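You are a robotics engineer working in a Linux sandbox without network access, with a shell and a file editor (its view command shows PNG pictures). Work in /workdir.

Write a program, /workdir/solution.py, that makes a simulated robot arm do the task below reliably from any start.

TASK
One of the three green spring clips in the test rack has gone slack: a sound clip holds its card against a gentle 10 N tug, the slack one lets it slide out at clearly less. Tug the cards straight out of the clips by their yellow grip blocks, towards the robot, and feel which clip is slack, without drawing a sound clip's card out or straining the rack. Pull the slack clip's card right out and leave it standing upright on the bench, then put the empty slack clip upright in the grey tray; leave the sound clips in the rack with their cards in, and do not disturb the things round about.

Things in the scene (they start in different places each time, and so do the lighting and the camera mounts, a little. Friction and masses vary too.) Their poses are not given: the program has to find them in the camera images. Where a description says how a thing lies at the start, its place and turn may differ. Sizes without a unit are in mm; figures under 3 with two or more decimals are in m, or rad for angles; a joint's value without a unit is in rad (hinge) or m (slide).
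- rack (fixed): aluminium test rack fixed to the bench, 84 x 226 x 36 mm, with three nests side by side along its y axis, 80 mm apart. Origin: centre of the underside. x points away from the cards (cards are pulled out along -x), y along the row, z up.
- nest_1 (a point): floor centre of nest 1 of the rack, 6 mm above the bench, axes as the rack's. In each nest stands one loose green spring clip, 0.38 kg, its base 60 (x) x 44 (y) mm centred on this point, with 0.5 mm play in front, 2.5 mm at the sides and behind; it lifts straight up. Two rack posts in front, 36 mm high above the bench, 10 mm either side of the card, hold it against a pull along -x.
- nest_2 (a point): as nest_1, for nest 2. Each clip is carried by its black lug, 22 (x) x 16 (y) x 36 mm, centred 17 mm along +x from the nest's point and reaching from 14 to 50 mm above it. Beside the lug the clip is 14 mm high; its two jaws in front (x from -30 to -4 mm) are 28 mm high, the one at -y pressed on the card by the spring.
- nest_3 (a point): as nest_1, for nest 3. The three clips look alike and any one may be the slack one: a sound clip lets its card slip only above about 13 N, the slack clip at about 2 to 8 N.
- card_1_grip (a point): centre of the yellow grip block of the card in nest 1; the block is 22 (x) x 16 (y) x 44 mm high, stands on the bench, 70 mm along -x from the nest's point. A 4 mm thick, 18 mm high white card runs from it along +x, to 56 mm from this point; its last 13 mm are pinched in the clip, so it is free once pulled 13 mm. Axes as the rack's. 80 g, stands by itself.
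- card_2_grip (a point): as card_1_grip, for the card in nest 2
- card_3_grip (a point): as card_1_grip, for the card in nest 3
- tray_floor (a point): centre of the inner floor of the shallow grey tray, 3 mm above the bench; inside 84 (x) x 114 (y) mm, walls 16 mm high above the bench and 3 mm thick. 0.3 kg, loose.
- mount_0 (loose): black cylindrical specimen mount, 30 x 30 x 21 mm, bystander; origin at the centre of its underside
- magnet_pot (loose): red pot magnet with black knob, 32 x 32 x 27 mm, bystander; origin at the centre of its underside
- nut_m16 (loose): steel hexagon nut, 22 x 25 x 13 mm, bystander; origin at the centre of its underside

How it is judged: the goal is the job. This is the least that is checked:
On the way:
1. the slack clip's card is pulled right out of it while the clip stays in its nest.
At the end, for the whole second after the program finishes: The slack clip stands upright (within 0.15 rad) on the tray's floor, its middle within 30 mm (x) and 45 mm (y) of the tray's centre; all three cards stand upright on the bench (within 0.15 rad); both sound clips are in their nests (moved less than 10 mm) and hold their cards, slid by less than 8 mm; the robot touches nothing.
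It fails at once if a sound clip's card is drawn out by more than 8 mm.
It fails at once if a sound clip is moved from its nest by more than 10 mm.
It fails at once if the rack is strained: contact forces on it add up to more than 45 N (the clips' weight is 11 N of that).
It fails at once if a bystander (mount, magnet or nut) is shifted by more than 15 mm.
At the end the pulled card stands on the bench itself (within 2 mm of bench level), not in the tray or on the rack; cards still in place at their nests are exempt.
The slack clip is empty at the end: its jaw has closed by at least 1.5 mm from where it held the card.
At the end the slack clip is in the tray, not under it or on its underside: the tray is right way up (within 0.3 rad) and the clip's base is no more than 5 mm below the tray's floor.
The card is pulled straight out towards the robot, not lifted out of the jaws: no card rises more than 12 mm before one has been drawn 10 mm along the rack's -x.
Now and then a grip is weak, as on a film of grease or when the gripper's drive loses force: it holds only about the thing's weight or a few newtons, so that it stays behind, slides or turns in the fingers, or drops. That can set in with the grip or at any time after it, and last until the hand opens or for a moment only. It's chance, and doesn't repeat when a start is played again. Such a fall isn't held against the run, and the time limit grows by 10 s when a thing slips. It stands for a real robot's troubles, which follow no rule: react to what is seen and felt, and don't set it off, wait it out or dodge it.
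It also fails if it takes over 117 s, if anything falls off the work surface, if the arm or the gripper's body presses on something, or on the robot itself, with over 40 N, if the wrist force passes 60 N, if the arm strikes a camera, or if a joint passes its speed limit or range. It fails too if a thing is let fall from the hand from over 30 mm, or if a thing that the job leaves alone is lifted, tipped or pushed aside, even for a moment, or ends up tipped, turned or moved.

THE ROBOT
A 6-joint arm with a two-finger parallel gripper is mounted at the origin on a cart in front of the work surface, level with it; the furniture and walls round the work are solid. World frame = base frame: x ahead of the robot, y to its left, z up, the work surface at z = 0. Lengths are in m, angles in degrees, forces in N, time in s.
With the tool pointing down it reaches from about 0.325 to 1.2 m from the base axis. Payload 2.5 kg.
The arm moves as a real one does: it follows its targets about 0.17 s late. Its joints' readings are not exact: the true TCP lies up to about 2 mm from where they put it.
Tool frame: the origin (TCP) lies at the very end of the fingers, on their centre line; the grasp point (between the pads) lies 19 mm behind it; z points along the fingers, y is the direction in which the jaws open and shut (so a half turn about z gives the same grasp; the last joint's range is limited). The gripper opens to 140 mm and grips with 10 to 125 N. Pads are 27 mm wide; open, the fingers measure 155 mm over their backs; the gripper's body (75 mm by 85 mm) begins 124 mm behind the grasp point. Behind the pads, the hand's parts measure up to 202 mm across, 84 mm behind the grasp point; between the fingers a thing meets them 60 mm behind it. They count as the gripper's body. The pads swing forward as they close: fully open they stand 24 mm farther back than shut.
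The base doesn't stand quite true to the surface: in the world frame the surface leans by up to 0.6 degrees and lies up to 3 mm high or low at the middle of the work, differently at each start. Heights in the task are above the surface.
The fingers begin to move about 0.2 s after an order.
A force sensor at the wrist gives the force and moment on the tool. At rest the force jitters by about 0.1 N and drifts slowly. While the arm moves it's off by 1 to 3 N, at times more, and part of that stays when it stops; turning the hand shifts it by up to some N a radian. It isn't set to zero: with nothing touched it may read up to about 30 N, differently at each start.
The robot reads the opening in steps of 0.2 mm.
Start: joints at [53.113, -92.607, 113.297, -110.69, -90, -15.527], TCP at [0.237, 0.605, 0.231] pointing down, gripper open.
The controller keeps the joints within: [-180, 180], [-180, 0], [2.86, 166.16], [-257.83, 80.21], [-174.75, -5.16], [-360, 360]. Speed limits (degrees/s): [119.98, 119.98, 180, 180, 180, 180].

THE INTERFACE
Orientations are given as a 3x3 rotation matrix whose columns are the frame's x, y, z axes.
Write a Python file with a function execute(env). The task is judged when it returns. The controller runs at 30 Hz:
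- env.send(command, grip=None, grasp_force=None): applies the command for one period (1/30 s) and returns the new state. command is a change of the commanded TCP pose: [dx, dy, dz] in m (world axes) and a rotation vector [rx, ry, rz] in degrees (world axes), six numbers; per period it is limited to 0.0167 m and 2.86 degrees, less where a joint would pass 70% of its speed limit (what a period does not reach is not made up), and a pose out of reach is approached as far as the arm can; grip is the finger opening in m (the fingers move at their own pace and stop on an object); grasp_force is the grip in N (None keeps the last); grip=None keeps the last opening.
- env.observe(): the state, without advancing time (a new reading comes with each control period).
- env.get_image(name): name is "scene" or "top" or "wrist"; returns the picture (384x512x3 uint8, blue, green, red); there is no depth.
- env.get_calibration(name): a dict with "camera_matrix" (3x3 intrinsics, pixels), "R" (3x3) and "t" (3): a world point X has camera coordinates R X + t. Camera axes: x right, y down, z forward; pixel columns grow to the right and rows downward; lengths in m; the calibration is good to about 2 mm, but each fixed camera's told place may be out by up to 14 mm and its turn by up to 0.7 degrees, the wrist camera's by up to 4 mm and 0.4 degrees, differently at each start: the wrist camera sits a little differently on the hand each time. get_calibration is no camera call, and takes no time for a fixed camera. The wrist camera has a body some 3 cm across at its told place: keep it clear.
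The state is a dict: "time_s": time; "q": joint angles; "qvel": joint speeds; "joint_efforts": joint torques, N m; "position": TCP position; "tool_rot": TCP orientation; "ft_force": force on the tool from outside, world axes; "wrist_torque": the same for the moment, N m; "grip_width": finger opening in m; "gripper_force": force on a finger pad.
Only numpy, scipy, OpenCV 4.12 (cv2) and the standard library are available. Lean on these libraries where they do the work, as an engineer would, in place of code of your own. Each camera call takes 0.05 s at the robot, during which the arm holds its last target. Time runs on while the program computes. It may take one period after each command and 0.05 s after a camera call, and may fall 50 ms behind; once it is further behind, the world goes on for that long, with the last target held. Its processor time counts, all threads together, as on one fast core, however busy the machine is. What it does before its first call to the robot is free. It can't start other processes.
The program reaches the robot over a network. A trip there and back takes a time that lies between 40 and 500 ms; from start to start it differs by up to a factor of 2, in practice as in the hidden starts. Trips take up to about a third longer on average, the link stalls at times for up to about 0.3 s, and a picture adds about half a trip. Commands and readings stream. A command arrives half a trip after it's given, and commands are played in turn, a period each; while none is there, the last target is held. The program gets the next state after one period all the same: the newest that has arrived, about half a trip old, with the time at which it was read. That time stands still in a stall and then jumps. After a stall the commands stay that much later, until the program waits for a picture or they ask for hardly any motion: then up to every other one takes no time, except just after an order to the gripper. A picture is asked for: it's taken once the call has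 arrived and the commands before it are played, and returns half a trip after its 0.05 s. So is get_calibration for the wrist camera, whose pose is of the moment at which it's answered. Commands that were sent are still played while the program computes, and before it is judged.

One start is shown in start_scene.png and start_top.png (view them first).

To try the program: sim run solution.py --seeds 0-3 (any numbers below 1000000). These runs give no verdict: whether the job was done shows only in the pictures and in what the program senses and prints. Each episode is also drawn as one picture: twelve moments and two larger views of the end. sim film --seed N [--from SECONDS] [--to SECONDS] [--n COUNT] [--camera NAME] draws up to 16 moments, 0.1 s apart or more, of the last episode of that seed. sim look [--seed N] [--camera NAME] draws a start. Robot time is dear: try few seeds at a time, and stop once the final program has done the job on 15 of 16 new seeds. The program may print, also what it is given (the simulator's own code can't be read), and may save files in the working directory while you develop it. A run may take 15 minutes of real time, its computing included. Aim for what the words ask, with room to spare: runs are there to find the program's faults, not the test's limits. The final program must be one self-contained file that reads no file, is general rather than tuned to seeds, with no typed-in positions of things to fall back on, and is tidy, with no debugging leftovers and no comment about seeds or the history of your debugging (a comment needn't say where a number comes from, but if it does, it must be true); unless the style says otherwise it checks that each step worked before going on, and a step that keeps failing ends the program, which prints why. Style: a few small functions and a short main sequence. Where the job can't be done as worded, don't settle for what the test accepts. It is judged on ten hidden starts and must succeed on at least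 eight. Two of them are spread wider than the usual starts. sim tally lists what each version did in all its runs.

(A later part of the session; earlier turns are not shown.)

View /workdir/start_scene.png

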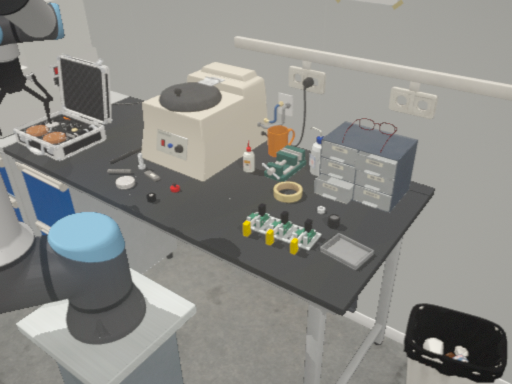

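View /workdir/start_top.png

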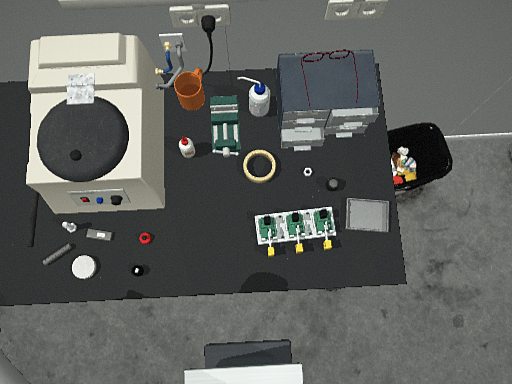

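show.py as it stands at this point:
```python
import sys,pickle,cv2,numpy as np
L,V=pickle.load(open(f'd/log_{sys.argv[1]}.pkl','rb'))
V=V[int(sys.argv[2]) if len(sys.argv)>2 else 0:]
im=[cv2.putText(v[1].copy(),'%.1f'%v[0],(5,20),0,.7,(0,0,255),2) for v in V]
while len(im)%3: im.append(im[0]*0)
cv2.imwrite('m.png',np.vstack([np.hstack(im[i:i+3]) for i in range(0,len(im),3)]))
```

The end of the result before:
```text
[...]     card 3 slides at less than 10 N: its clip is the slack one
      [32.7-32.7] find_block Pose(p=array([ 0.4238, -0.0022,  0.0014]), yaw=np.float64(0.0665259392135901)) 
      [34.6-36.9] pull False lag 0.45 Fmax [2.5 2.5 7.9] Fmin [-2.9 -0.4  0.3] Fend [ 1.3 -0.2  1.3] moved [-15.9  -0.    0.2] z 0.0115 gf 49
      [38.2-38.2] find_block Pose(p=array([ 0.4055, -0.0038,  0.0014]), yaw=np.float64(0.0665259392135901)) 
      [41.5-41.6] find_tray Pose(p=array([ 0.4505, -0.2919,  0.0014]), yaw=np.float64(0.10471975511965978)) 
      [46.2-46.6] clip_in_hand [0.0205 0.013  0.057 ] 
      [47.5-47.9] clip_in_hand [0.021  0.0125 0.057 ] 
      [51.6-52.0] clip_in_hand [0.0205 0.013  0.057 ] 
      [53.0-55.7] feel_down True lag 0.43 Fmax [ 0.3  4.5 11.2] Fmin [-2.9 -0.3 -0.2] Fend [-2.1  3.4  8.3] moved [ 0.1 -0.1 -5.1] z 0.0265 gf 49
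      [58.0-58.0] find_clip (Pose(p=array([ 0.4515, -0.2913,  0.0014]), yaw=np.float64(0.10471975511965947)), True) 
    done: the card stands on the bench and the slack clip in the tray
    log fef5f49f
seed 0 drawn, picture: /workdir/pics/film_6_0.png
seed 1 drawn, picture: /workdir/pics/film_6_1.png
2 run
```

View /workdir/pics/film_6_0.png

```bash
cd /workdir; python3 show.py ff0c8bd4 5; cat > tr.py <<'E'
import sys,pickle,numpy as np
np.set_printoptions(precision=2,suppress=True,linewidth=170)
L,V=pickle.load(open(f'd/log_{sys.argv[1]}.pkl','rb')); a,b,k=float(sys.argv[2]),float(sys.argv[3]),int(sys.argv[4])
S=[(p,s) for p,s in L if a<=s['time_s']<=b]; F0=S[0][1]['ft_force'];p0=S[0][0]; R=-S[0][1]['tool_rot']*[1,-1,1]
for p,s in S[::k]: print('%.2f'%s['time_s'],(p-p0)@R*1e3,(s['position']-p0)@R*1e3,(s['ft_force']-F0)@R,'%.4f %.1f'%(s['grip_width'],s['gripper_force']))
E
python3 tr.py ff0c8bd4 12.8 14.6 1;python3 tr.py ff0c8bd4 12.8 21 6; echo; python3 tr.py ff0c8bd4 55.5 60 2; echo; python3 tr.py fef5f49f 26 32 6
```

View /workdir/m.png

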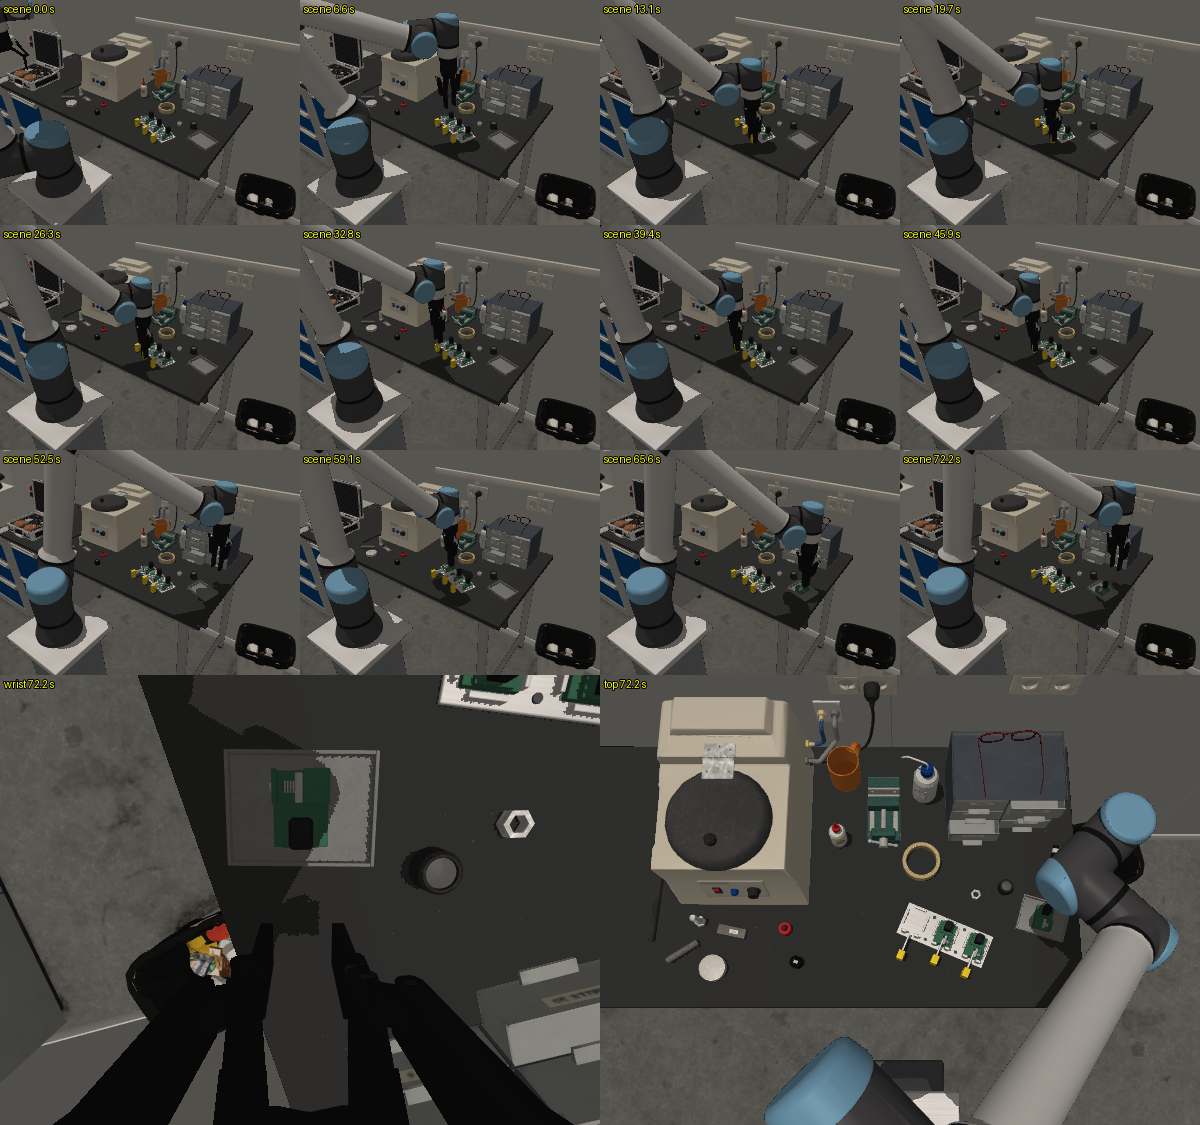

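```text
12.82 [0. 0. 0.] [-0.02  0.03  0.01] [0. 0. 0.] 0.0360 0.0
12.86 [0. 0. 0.] [-0.02  0.02  0.01] [-0.02 -0.05 -0.07] 0.0360 0.0
12.89 [0. 0. 0.] [-0.01  0.02  0.02] [-0.01 -0.07  0.01] 0.0360 0.0
12.92 [0. 0. 0.] [-0.    0.02  0.03] [-0.02 -0.08 -0.05] 0.0360 0.0
12.96 [0. 0. 0.] [-0.    0.02  0.03] [ 0.07 -0.    0.06] 0.0360 0.0
12.99 [0. 0. 0.] [-0.01  0.02  0.02] [ 0.04 -0.05  0.11] 0.0360 0.0
13.02 [0. 0. 0.] [ 0.   -0.    0.02] [ 0.07  0.02 -0.03] 0.0360 0.0
13.06 [0. 0. 0.] [-0.03  0.04 -0.  ] [ 0.01 -0.07 -0.09] 0.0360 0.0
13.09 [0. 0. 0.] [-0.    0.02  0.01] [-0.04 -0.02 -0.01] 0.0360 0.0
13.12 [0. 0. 0.] [0.02 0.   0.04] [ 0.01 -0.04  0.01] 0.0360 0.0
13.16 [0. 0. 0.] [-0.01  0.02  0.01] [-0.03 -0.09 -0.01] 0.0360 0.0
13.19 [0. 0. 0.] [-0.02  0.02  0.01] [ 0.03  0.02 -0.05] 0.0360 0.0
13.22 [0. 0. 0.] [-0.01  0.02  0.03] [-0.03 -0.15  0.  ] 0.0360 0.0
13.26 [0. 0. 0.] [-0.03  0.02  0.  ] [ 0.08 -0.04 -0.02] 0.0360 0.0
13.29 [0. 0. 0.] [-0.01  0.04  0.01] [-0.08 -0.02  0.01] 0.0360 0.0
13.32 [0. 0. 0.] [-0.    0.02  0.02] [ 0.14 -0.1  -0.05] 0.0360 0.0
13.36 [0. 0. 0.] [-0.01  0.04  0.03] [-0.05  0.02 -0.05] 0.0337 0.0
13.39 [0. 0. 0.] [-0.01  0.04  0.02] [ 0.09 -0.    0.02] 0.0261 0.0
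13.43 [0. 0. 0.] [-0.01  0.03  0.03] [ 0.02 -0.04 -0.01] 0.0202 0.0
13.45 [0. 0. 0.] [-0.02  0.03  0.01] [-0.08 -0.05  0.04] 0.0192 0.0
13.49 [0. 0. 0.] [0.02 0.01 0.05] [-0.07 -0.05 -0.05] 0.0185 0.0
13.53 [0. 0. 0.] [-0.01  0.03  0.02] [ 0.08 -0.09  0.05] 0.0181 0.0
13.55 [0. 0. 0.] [-0.    0.03  0.03] [ 0.01 -0.05 -0.04] 0.0176 0.0
13.58 [0. 0. 0.] [0.03 0.03 0.03] [-0.15 -0.42  0.15] 0.0174 0.3
13.62 [0. 0. 0.] [-0.04 -0.03  0.01] [-1.1  -1.95  0.68] 0.0167 0.8
13.66 [0. 0. 0.] [-0.01 -0.11  0.05] [-1.08 -2.01  0.74] 0.0165 0.8
13.69 [0. 0. 0.] [-0.03 -0.12  0.05] [-1.84 -1.47  2.54] 0.0160 3.3
13.72 [0. 0. 0.] [-0.02 -0.1   0.06] [-3.72 -1.34  5.34] 0.0158 8.1
13.76 [0. 0. 0.] [-0.02 -0.11  0.08] [-4.2  -1.4   6.25] 0.0156 13.7
13.78 [0. 0. 0.] [-0.02 -0.13  0.1 ] [-4.54 -1.28  7.57] 0.0153 18.0
13.82 [0. 0. 0.] [-0.02 -0.17  0.12] [-5.36 -1.3   8.18] 0.0151 25.5
13.86 [0. 0. 0.] [ 0.02 -0.16  0.14] [-6.04 -1.21  9.28] 0.0149 31.3
13.88 [0. 0. 0.] [-0.03 -0.12  0.13] [-6.35 -1.13 10.85] 0.0149 35.7
13.93 [0. 0. 0.] [ 0.02 -0.15  0.17] [-7.22 -0.95 11.8 ] 0.0144 43.0
13.96 [0. 0. 0.] [ 0.03 -0.16  0.22] [-8.11 -0.81 12.9 ] 0.0144 48.6
13.99 [0. 0. 0.] [ 0.05 -0.19  0.22] [-7.22 -0.79 11.91] 0.0144 48.5
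14.03 [0. 0. 0.] [-0.   -0.16  0.19] [-7.14 -0.79 11.64] 0.0144 48.5
14.06 [0. 0. 0.] [ 0.02 -0.14  0.2 ] [-7.13 -0.78 11.59] 0.0144 48.5
14.08 [0. 0. 0.] [ 0.01 -0.16  0.19] [-7.13 -0.81 11.61] 0.0144 48.5
14.12 [0. 0. 0.] [ 0.01 -0.17  0.21] [-7.01 -0.87 11.61] 0.0144 48.5
14.16 [0. 0. 0.] [ 0.02 -0.18  0.21] [-7.05 -0.8  11.53] 0.0144 48.5
14.19 [0. 0. 0.] [ 0.02 -0.17  0.2 ] [-7.09 -0.85 11.57] 0.0144 48.6
14.22 [0. 0. 0.] [ 0.01 -0.16  0.2 ] [-7.12 -0.72 11.54] 0.0144 48.5
14.26 [0. 0. 0.] [ 0.01 -0.14  0.19] [-7.13 -0.84 11.54] 0.0144 48.6
14.28 [0. 0. 0.] [ 0.01 -0.17  0.2 ] [-7.17 -0.79 11.53] 0.0144 48.5
14.32 [0. 0. 0.] [ 0.04 -0.17  0.22] [-7.06 -0.75 11.54] 0.0144 48.6
14.36 [0. 0. 0.] [-0.01 -0.16  0.19] [-7.15 -0.83 11.51] 0.0144 48.6
14.38 [-0.04 -0.    0.01] [ 0.01 -0.18  0.2 ] [-7.14 -0.82 11.46] 0.0144 48.6
14.43 [-0.07 -0.    0.02] [ 0.01 -0.17  0.2 ] [-7.1  -0.79 11.49] 0.0144 48.6
14.46 [-0.11 -0.    0.03] [ 0.04 -0.17  0.22] [-7.06 -0.82 11.57] 0.0144 48.6
14.49 [-0.15 -0.    0.04] [ 0.02 -0.17  0.2 ] [-7.09 -0.77 11.53] 0.0144 48.6
14.52 [-0.18 -0.01  0.06] [ 0.02 -0.15  0.21] [-7.21 -0.8  11.54] 0.0144 48.6
14.55 [-0.22 -0.01  0.07] [ 0.02 -0.16  0.21] [-7.17 -0.8  11.59] 0.0144 48.6
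14.59 [-0.26 -0.01  0.09] [ 0.03 -0.17  0.22] [-7.1  -0.72 11.45] 0.0144 48.6
12.82 [0. 0. 0.] [-0.02  0.03  0.01] [0. 0. 0.] 0.0360 0.0
13.02 [0. 0. 0.] [ 0.   -0.    0.02] [ 0.07  0.02 -0.03] 0.0360 0.0
13.22 [0. 0. 0.] [-0.01  0.02  0.03] [-0.03 -0.15  0.  ] 0.0360 0.0
13.43 [0. 0. 0.] [-0.01  0.03  0.03] [ 0.02 -0.04 -0.01] 0.0202 0.0
13.62 [0. 0. 0.] [-0.04 -0.03  0.01] [-1.1  -1.95  0.68] 0.0167 0.8
13.82 [0. 0. 0.] [-0.02 -0.17  0.12] [-5.36 -1.3   8.18] 0.0151 25.5
14.03 [0. 0. 0.] [-0.   -0.16  0.19] [-7.14 -0.79 11.64] 0.0144 48.5
14.22 [0. 0. 0.] [ 0.01 -0.16  0.2 ] [-7.12 -0.72 11.54] 0.0144 48.5
14.43 [-0.07 -0.    0.02] [ 0.01 -0.17  0.2 ] [-7.1  -0.79 11.49] 0.0144 48.6
14.62 [-0.29 -0.01  0.1 ] [ 0.01 -0.18  0.21] [-6.91 -0.86 11.24] 0.0144 48.5
14.82 [-0.51 -0.02  0.18] [-0.02 -0.16  0.25] [-2.58 -1.23  5.12] 0.0142 48.6
15.03 [-0.73 -0.04  0.21] [-0.15 -0.09  0.28] [ 1.8  -0.97 -0.93] 0.0142 48.6
15.22 [-0.92 -0.05  0.2 ] [-0.39 -0.07  0.31] [ 2.53 -0.4  -1.61] 0.0142 48.6
15.43 [-1.08 -0.05  0.19] [-0.52 -0.05  0.34] [ 4.34 -0.31 -3.25] 0.0142 48.6
15.62 [-1.21 -0.06  0.16] [-0.6  -0.07  0.37] [ 6.06 -0.16 -4.78] 0.0142 48.6
15.82 [-1.3  -0.06  0.12] [-0.62 -0.08  0.4 ] [ 7.95 -0.2  -6.32] 0.0142 48.6
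16.02 [-1.36 -0.06  0.06] [-0.65 -0.09  0.41] [ 9.4  -0.03 -7.25] 0.0142 48.6
16.23 [-1.39 -0.06  0.01] [-0.66 -0.1   0.39] [ 9.93  0.2  -7.43] 0.0142 48.6
16.40 [-1.41 -0.06 -0.05] [-0.66 -0.12  0.38] [ 9.79  0.21 -6.96] 0.0142 48.6
16.62 [-1.44 -0.05 -0.11] [-0.69 -0.1   0.33] [ 9.54  0.42 -6.16] 0.0142 48.7
16.82 [-1.47 -0.05 -0.15] [-0.68 -0.09  0.29] [ 9.12  0.52 -5.22] 0.0142 48.8
17.02 [-1.51 -0.04 -0.19] [-0.7  -0.1   0.27] [ 8.83  0.63 -4.53] 0.0142 48.8
17.23 [-1.55 -0.03 -0.23] [-0.7  -0.11  0.26] [ 8.74  0.58 -3.95] 0.0142 48.9
17.43 [-1.6  -0.02 -0.26] [-0.68 -0.13  0.24] [ 8.61  0.68 -3.4 ] 0.0142 48.9
17.62 [-1.65 -0.01 -0.29] [-0.71 -0.11  0.23] [ 8.76  0.74 -3.1 ] 0.0142 49.0
17.82 [-1.69 -0.   -0.31] [-0.72 -0.11  0.22] [ 9.06  0.78 -2.97] 0.0142 49.0
18.02 [-1.73  0.01 -0.34] [-0.68 -0.13  0.25] [ 9.38  0.83 -2.96] 0.0142 49.0
18.23 [-1.76  0.02 -0.36] [-0.74 -0.11  0.22] [ 9.64  0.67 -3.08] 0.0142 49.0
18.42 [-1.79  0.03 -0.38] [-0.71 -0.12  0.24] [ 9.78  0.76 -3.04] 0.0142 49.0
18.62 [-1.81  0.04 -0.41] [-0.75 -0.11  0.2 ] [ 9.81  0.75 -2.79] 0.0142 49.0
18.82 [-1.84  0.05 -0.43] [-0.74 -0.1   0.2 ] [ 9.7   0.83 -2.32] 0.0142 49.1
19.02 [-1.86  0.06 -0.45] [-0.74 -0.13  0.2 ] [ 9.75  0.73 -2.01] 0.0142 49.1
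19.23 [-1.89  0.07 -0.46] [-0.75 -0.08  0.19] [ 9.77  0.76 -1.62] 0.0142 49.1
19.43 [-1.91  0.09 -0.48] [-0.74 -0.12  0.2 ] [ 9.86  0.77 -1.66] 0.0142 49.1
19.62 [-1.73  0.08 -0.43] [-0.74 -0.11  0.19] [10.1   0.75 -1.79] 0.0142 49.1
19.82 [-0.2   0.01 -0.05] [-0.73 -0.08  0.2 ] [ 9.98  0.65 -1.64] 0.0142 49.2
20.02 [0. 0. 0.] [-0.56 -0.07  0.19] [-3.37  1.55 11.7 ] 0.0142 50.6
20.23 [0. 0. 0.] [-0.4  -0.08  0.17] [-17.14   1.83  25.6 ] 0.0142 52.0
20.43 [-0.  -0.   0.5] [-0.03  0.04  0.04] [ 0.06 -0.13 -0.08] 0.0360 0.0
20.62 [-0.   -0.   19.27] [-0.05  0.04  0.  ] [ 0.07 -0.02 -0.1 ] 0.0360 0.0
20.82 [-0.   -0.   47.92] [-0.25  0.1   5.46] [-0.36 -0.49 -1.01] 0.0360 0.0

55.50 [0. 0. 0.] [-0.1   0.04  2.96] [0. 0. 0.] 0.0360 0.0
55.57 [0. 0. 0.] [-0.13  0.04  1.4 ] [ 0.23  0.12 -0.8 ] 0.0360 0.0
55.62 [0. 0. 0.] [-0.09  0.01  0.69] [-0.07 -0.07 -0.29] 0.0360 0.0
55.70 [0. 0. 0.] [-0.06  0.02  0.29] [ 0.06  0.04 -0.22] 0.0360 0.0
55.77 [0. 0. 0.] [-0.05  0.04  0.13] [-0.08  0.07 -0.21] 0.0360 0.0
55.83 [0. 0. 0.] [-0.01  0.04  0.07] [-0.09  0.18 -0.21] 0.0360 0.0
55.90 [0. 0. 0.] [0.   0.04 0.05] [-0.04  0.13 -0.1 ] 0.0360 0.0
55.97 [0. 0. 0.] [-0.04  0.04 -0.01] [-0.1  -0.02 -0.1 ] 0.0360 0.0
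56.02 [0. 0. 0.] [0.   0.04 0.03] [ 0.04 -0.01 -0.14] 0.0360 0.0
56.10 [0. 0. 0.] [0.01 0.01 0.03] [-0.05  0.12 -0.09] 0.0360 0.0
56.17 [0. 0. 0.] [0.   0.02 0.04] [-0.02  0.11 -0.16] 0.0261 0.0
56.23 [0. 0. 0.] [0.   0.02 0.04] [-0.02 -0.05  0.07] 0.0192 0.0
56.30 [0. 0. 0.] [-0.01  0.02 -0.01] [-0.05 -0.04 -0.26] 0.0181 0.0
56.37 [0. 0. 0.] [ 0.03 -0.01  0.05] [ 0.05 -2.22  1.34] 0.0172 1.1
56.43 [0. 0. 0.] [ 0.1  -0.11  0.09] [-0.08 -2.43  1.61] 0.0165 1.2
56.50 [0. 0. 0.] [ 0.15 -0.17  0.12] [-0.68 -2.75  2.75] 0.0158 7.2
56.57 [0. 0. 0.] [ 0.18 -0.17  0.18] [-1.13 -2.82  4.  ] 0.0153 18.0
56.63 [0. 0. 0.] [ 0.18 -0.2   0.2 ] [-1.94 -2.88  5.32] 0.0149 28.7
56.70 [0. 0. 0.] [ 0.22 -0.22  0.25] [-2.52 -3.09  6.66] 0.0144 39.4
56.77 [0. 0. 0.] [ 0.22 -0.2   0.27] [-2.92 -3.36  7.16] 0.0140 48.6
56.83 [0. 0. 0.] [ 0.21 -0.18  0.28] [-2.86 -3.33  7.09] 0.0140 48.6
56.90 [0. 0. 0.] [ 0.21 -0.21  0.26] [-2.81 -3.21  7.09] 0.0140 48.6
56.97 [0. 0. 0.] [ 0.25 -0.21  0.31] [-2.93 -3.15  7.03] 0.0140 48.6
57.02 [0. 0. 0.] [ 0.22 -0.19  0.29] [-2.93 -3.13  6.98] 0.0140 48.6
57.10 [0. 0. 0.] [ 0.23 -0.18  0.27] [-2.79 -3.16  6.91] 0.0140 48.6
57.65 [0.06 0.   0.66] [ 0.22 -0.18  0.27] [-2.83 -3.19  6.98] 0.0140 48.6
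57.72 [0.2  0.   2.38] [ 0.18 -0.19  0.25] [-2.91 -3.14  6.94] 0.0140 48.6
57.78 [0.39 0.   4.72] [ 0.23 -0.21  0.27] [-2.96 -3.23  6.95] 0.0140 48.6
57.85 [0.6  0.   7.28] [ 0.2  -0.19  0.28] [-2.38 -2.96  5.58] 0.0140 48.6
57.92 [0.8  0.   9.62] [ 0.03 -0.11  0.46] [ 0.27 -0.04 -3.58] 0.0140 48.6
57.98 [ 0.94  0.   11.34] [-0.15 -0.01  1.13] [ 1.45  0.55 -5.  ] 0.0140 48.6
58.05 [ 1.  0. 12.] [-0.11  0.03  2.64] [ 0.49 -0.06 -3.73] 0.0140 48.7
58.11 [ 1.  0. 12.] [0.03 0.03 4.4 ] [ 0.11  0.22 -3.85] 0.0140 48.7
58.18 [ 1.  0. 12.] [0.27 0.02 6.9 ] [-0.34 -0.04 -3.45] 0.0140 48.7
58.25 [ 1.  0. 12.] [0.49 0.04 8.91] [-0.26  0.49 -3.43] 0.0140 48.7
58.32 [ 1.  0. 12.] [ 0.62  0.03 10.34] [ 0.02  0.13 -3.29] 0.0140 48.7
58.38 [ 1.  0. 12.] [ 0.7   0.02 11.11] [-0.1   0.39 -3.41] 0.0140 48.7
58.45 [ 1.  0. 12.] [ 0.71  0.05 11.47] [-0.08  0.25 -3.71] 0.0140 48.7
58.52 [ 1.  0. 12.] [ 0.72  0.01 11.66] [-0.14  0.11 -3.89] 0.0140 48.7
59.08 [ 1.   0.  15.7] [ 0.66  0.03 11.75] [-0.02  0.2  -3.9 ] 0.0140 48.7
59.15 [ 0.99  0.   24.96] [ 0.66  0.03 11.74] [-0.06  0.33 -3.87] 0.0140 48.7
59.22 [ 0.99  0.   37.  ] [ 0.68  0.04 11.77] [-0.01  0.27 -3.92] 0.0140 48.7
59.28 [ 0.99  0.   49.04] [ 0.58  0.05 11.87] [-0.07  0.42 -4.62] 0.0140 48.7
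59.35 [ 0.98  0.   58.3 ] [ 0.4   0.   13.56] [-0.32  0.13 -5.26] 0.0140 48.7
59.42 [ 0.98  0.   62.  ] [ 0.26  0.03 18.51] [-0.23  0.19 -5.4 ] 0.0140 48.7
59.48 [ 1.28 -0.65 62.  ] [ 0.37  0.02 26.82] [-0.03 -1.12 -5.18] 0.0140 48.7
59.55 [ 2.15 -2.57 62.  ] [ 0.66  0.03 37.06] [-0.22 -0.34 -3.63] 0.0140 48.7
59.62 [ 3.55 -5.68 62.  ] [ 0.96  0.03 47.03] [-0.04 -0.46 -2.77] 0.0140 48.7
59.68 [ 5.46 -9.9  62.  ] [ 1.19 -0.02 54.39] [ 0.4   1.22 -2.07] 0.0140 48.7
59.75 [  7.84 -15.17  62.  ] [ 1.32 -0.34 58.41] [ 0.04  0.79 -2.72] 0.0140 48.7
59.82 [ 10.66 -21.4   62.  ] [ 1.58 -1.33 60.25] [-0.76  0.36 -3.41] 0.0140 48.7
59.88 [ 13.88 -28.51  62.  ] [ 2.27 -3.16 61.09] [-0.    0.89 -3.85] 0.0140 48.7
59.95 [ 17.47 -36.45  62.01] [ 3.48 -6.03 61.43] [-0.4   0.37 -3.85] 0.0140 48.7

26.02 [0. 0. 0.] [-0.  0.  0.] [0. 0. 0.] 0.0360 0.0
26.23 [0. 0. 0.] [-0.03  0.02 -0.01] [-0.04 -0.02  0.1 ] 0.0360 0.0
26.43 [0. 0. 0.] [0.   0.01 0.  ] [-0.03 -0.05  0.09] 0.0360 0.0
26.62 [0. 0. 0.] [-0.02 -0.01 -0.  ] [-0.03  0.01  0.1 ] 0.0188 0.0
26.82 [0. 0. 0.] [-0.01  0.07 -0.01] [-0.58  1.41  1.2 ] 0.0165 0.8
27.02 [0. 0. 0.] [0.04 0.07 0.08] [-3.48  3.27  8.33] 0.0149 31.5
27.23 [0. 0. 0.] [0.09 0.07 0.15] [-4.44  3.57 10.42] 0.0144 48.5
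27.43 [0. 0. 0.] [0.08 0.08 0.14] [-4.42  3.64 10.48] 0.0144 48.6
27.62 [-0.12  0.02  0.03] [0.08 0.07 0.15] [-4.45  3.6  10.46] 0.0144 48.6
27.82 [-0.35  0.06  0.11] [0.07 0.06 0.16] [-3.26  3.23  8.68] 0.0144 48.5
28.02 [-0.59  0.11  0.17] [-0.05  0.07  0.19] [1.35 1.36 0.94] 0.0142 48.6
28.23 [-0.8   0.12  0.18] [-0.3   0.08  0.24] [ 1.64  0.53 -0.38] 0.0142 48.6
28.43 [-1.    0.13  0.17] [-0.54  0.11  0.26] [ 1.51  0.03 -0.77] 0.0142 48.6
28.62 [-1.21  0.13  0.17] [-0.76  0.12  0.23] [ 1.6   0.04 -0.82] 0.0142 48.6
28.82 [-1.41  0.13  0.16] [-0.96  0.11  0.24] [ 1.65  0.14 -0.72] 0.0142 48.6
29.02 [-1.61  0.13  0.15] [-1.15  0.13  0.24] [ 1.72  0.23 -0.66] 0.0142 48.6
29.23 [-1.81  0.14  0.15] [-1.34  0.12  0.24] [ 1.51  0.34 -0.75] 0.0142 48.6
29.43 [-2.01  0.14  0.14] [-1.55  0.12  0.23] [ 1.61  0.23 -0.55] 0.0142 48.6
29.62 [-2.21  0.14  0.14] [-1.74  0.12  0.23] [ 1.76  0.24 -0.53] 0.0142 48.6
29.82 [-2.41  0.15  0.13] [-1.91  0.1   0.25] [ 1.77  0.16 -0.5 ] 0.0142 48.6
30.02 [-2.61  0.15  0.13] [-2.12  0.13  0.23] [ 1.76  0.23 -0.52] 0.0142 48.6
30.23 [-2.81  0.15  0.12] [-2.3   0.1   0.24] [ 1.78  0.16 -0.32] 0.0142 48.6
30.43 [-3.01  0.16  0.12] [-2.48  0.1   0.25] [ 1.95  0.18 -0.32] 0.0142 48.6
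30.62 [-3.21  0.16  0.12] [-2.72  0.13  0.22] [ 1.91  0.28 -0.17] 0.0142 48.6
30.82 [-3.4   0.17  0.11] [-2.89  0.11  0.22] [ 1.83  0.26 -0.18] 0.0142 48.6
31.02 [-3.6   0.17  0.11] [-3.17  0.18  0.17] [ 1.49  0.53 -0.81] 0.0151 22.3
31.23 [-3.81  0.18  0.11] [-3.36  0.18  0.17] [ 1.74  0.59 -0.43] 0.0153 21.9
31.43 [-3.97  0.19  0.1 ] [-3.55  0.18  0.18] [ 1.8   0.57 -0.24] 0.0153 21.9
31.62 [-3.97  0.19  0.1 ] [-3.69  0.19  0.21] [ 1.9   0.7  -0.27] 0.0153 21.9
31.82 [-3.97  0.19  0.1 ] [-3.97  0.19  0.11] [-0.18 -0.02  0.11] 0.0334 0.0
```

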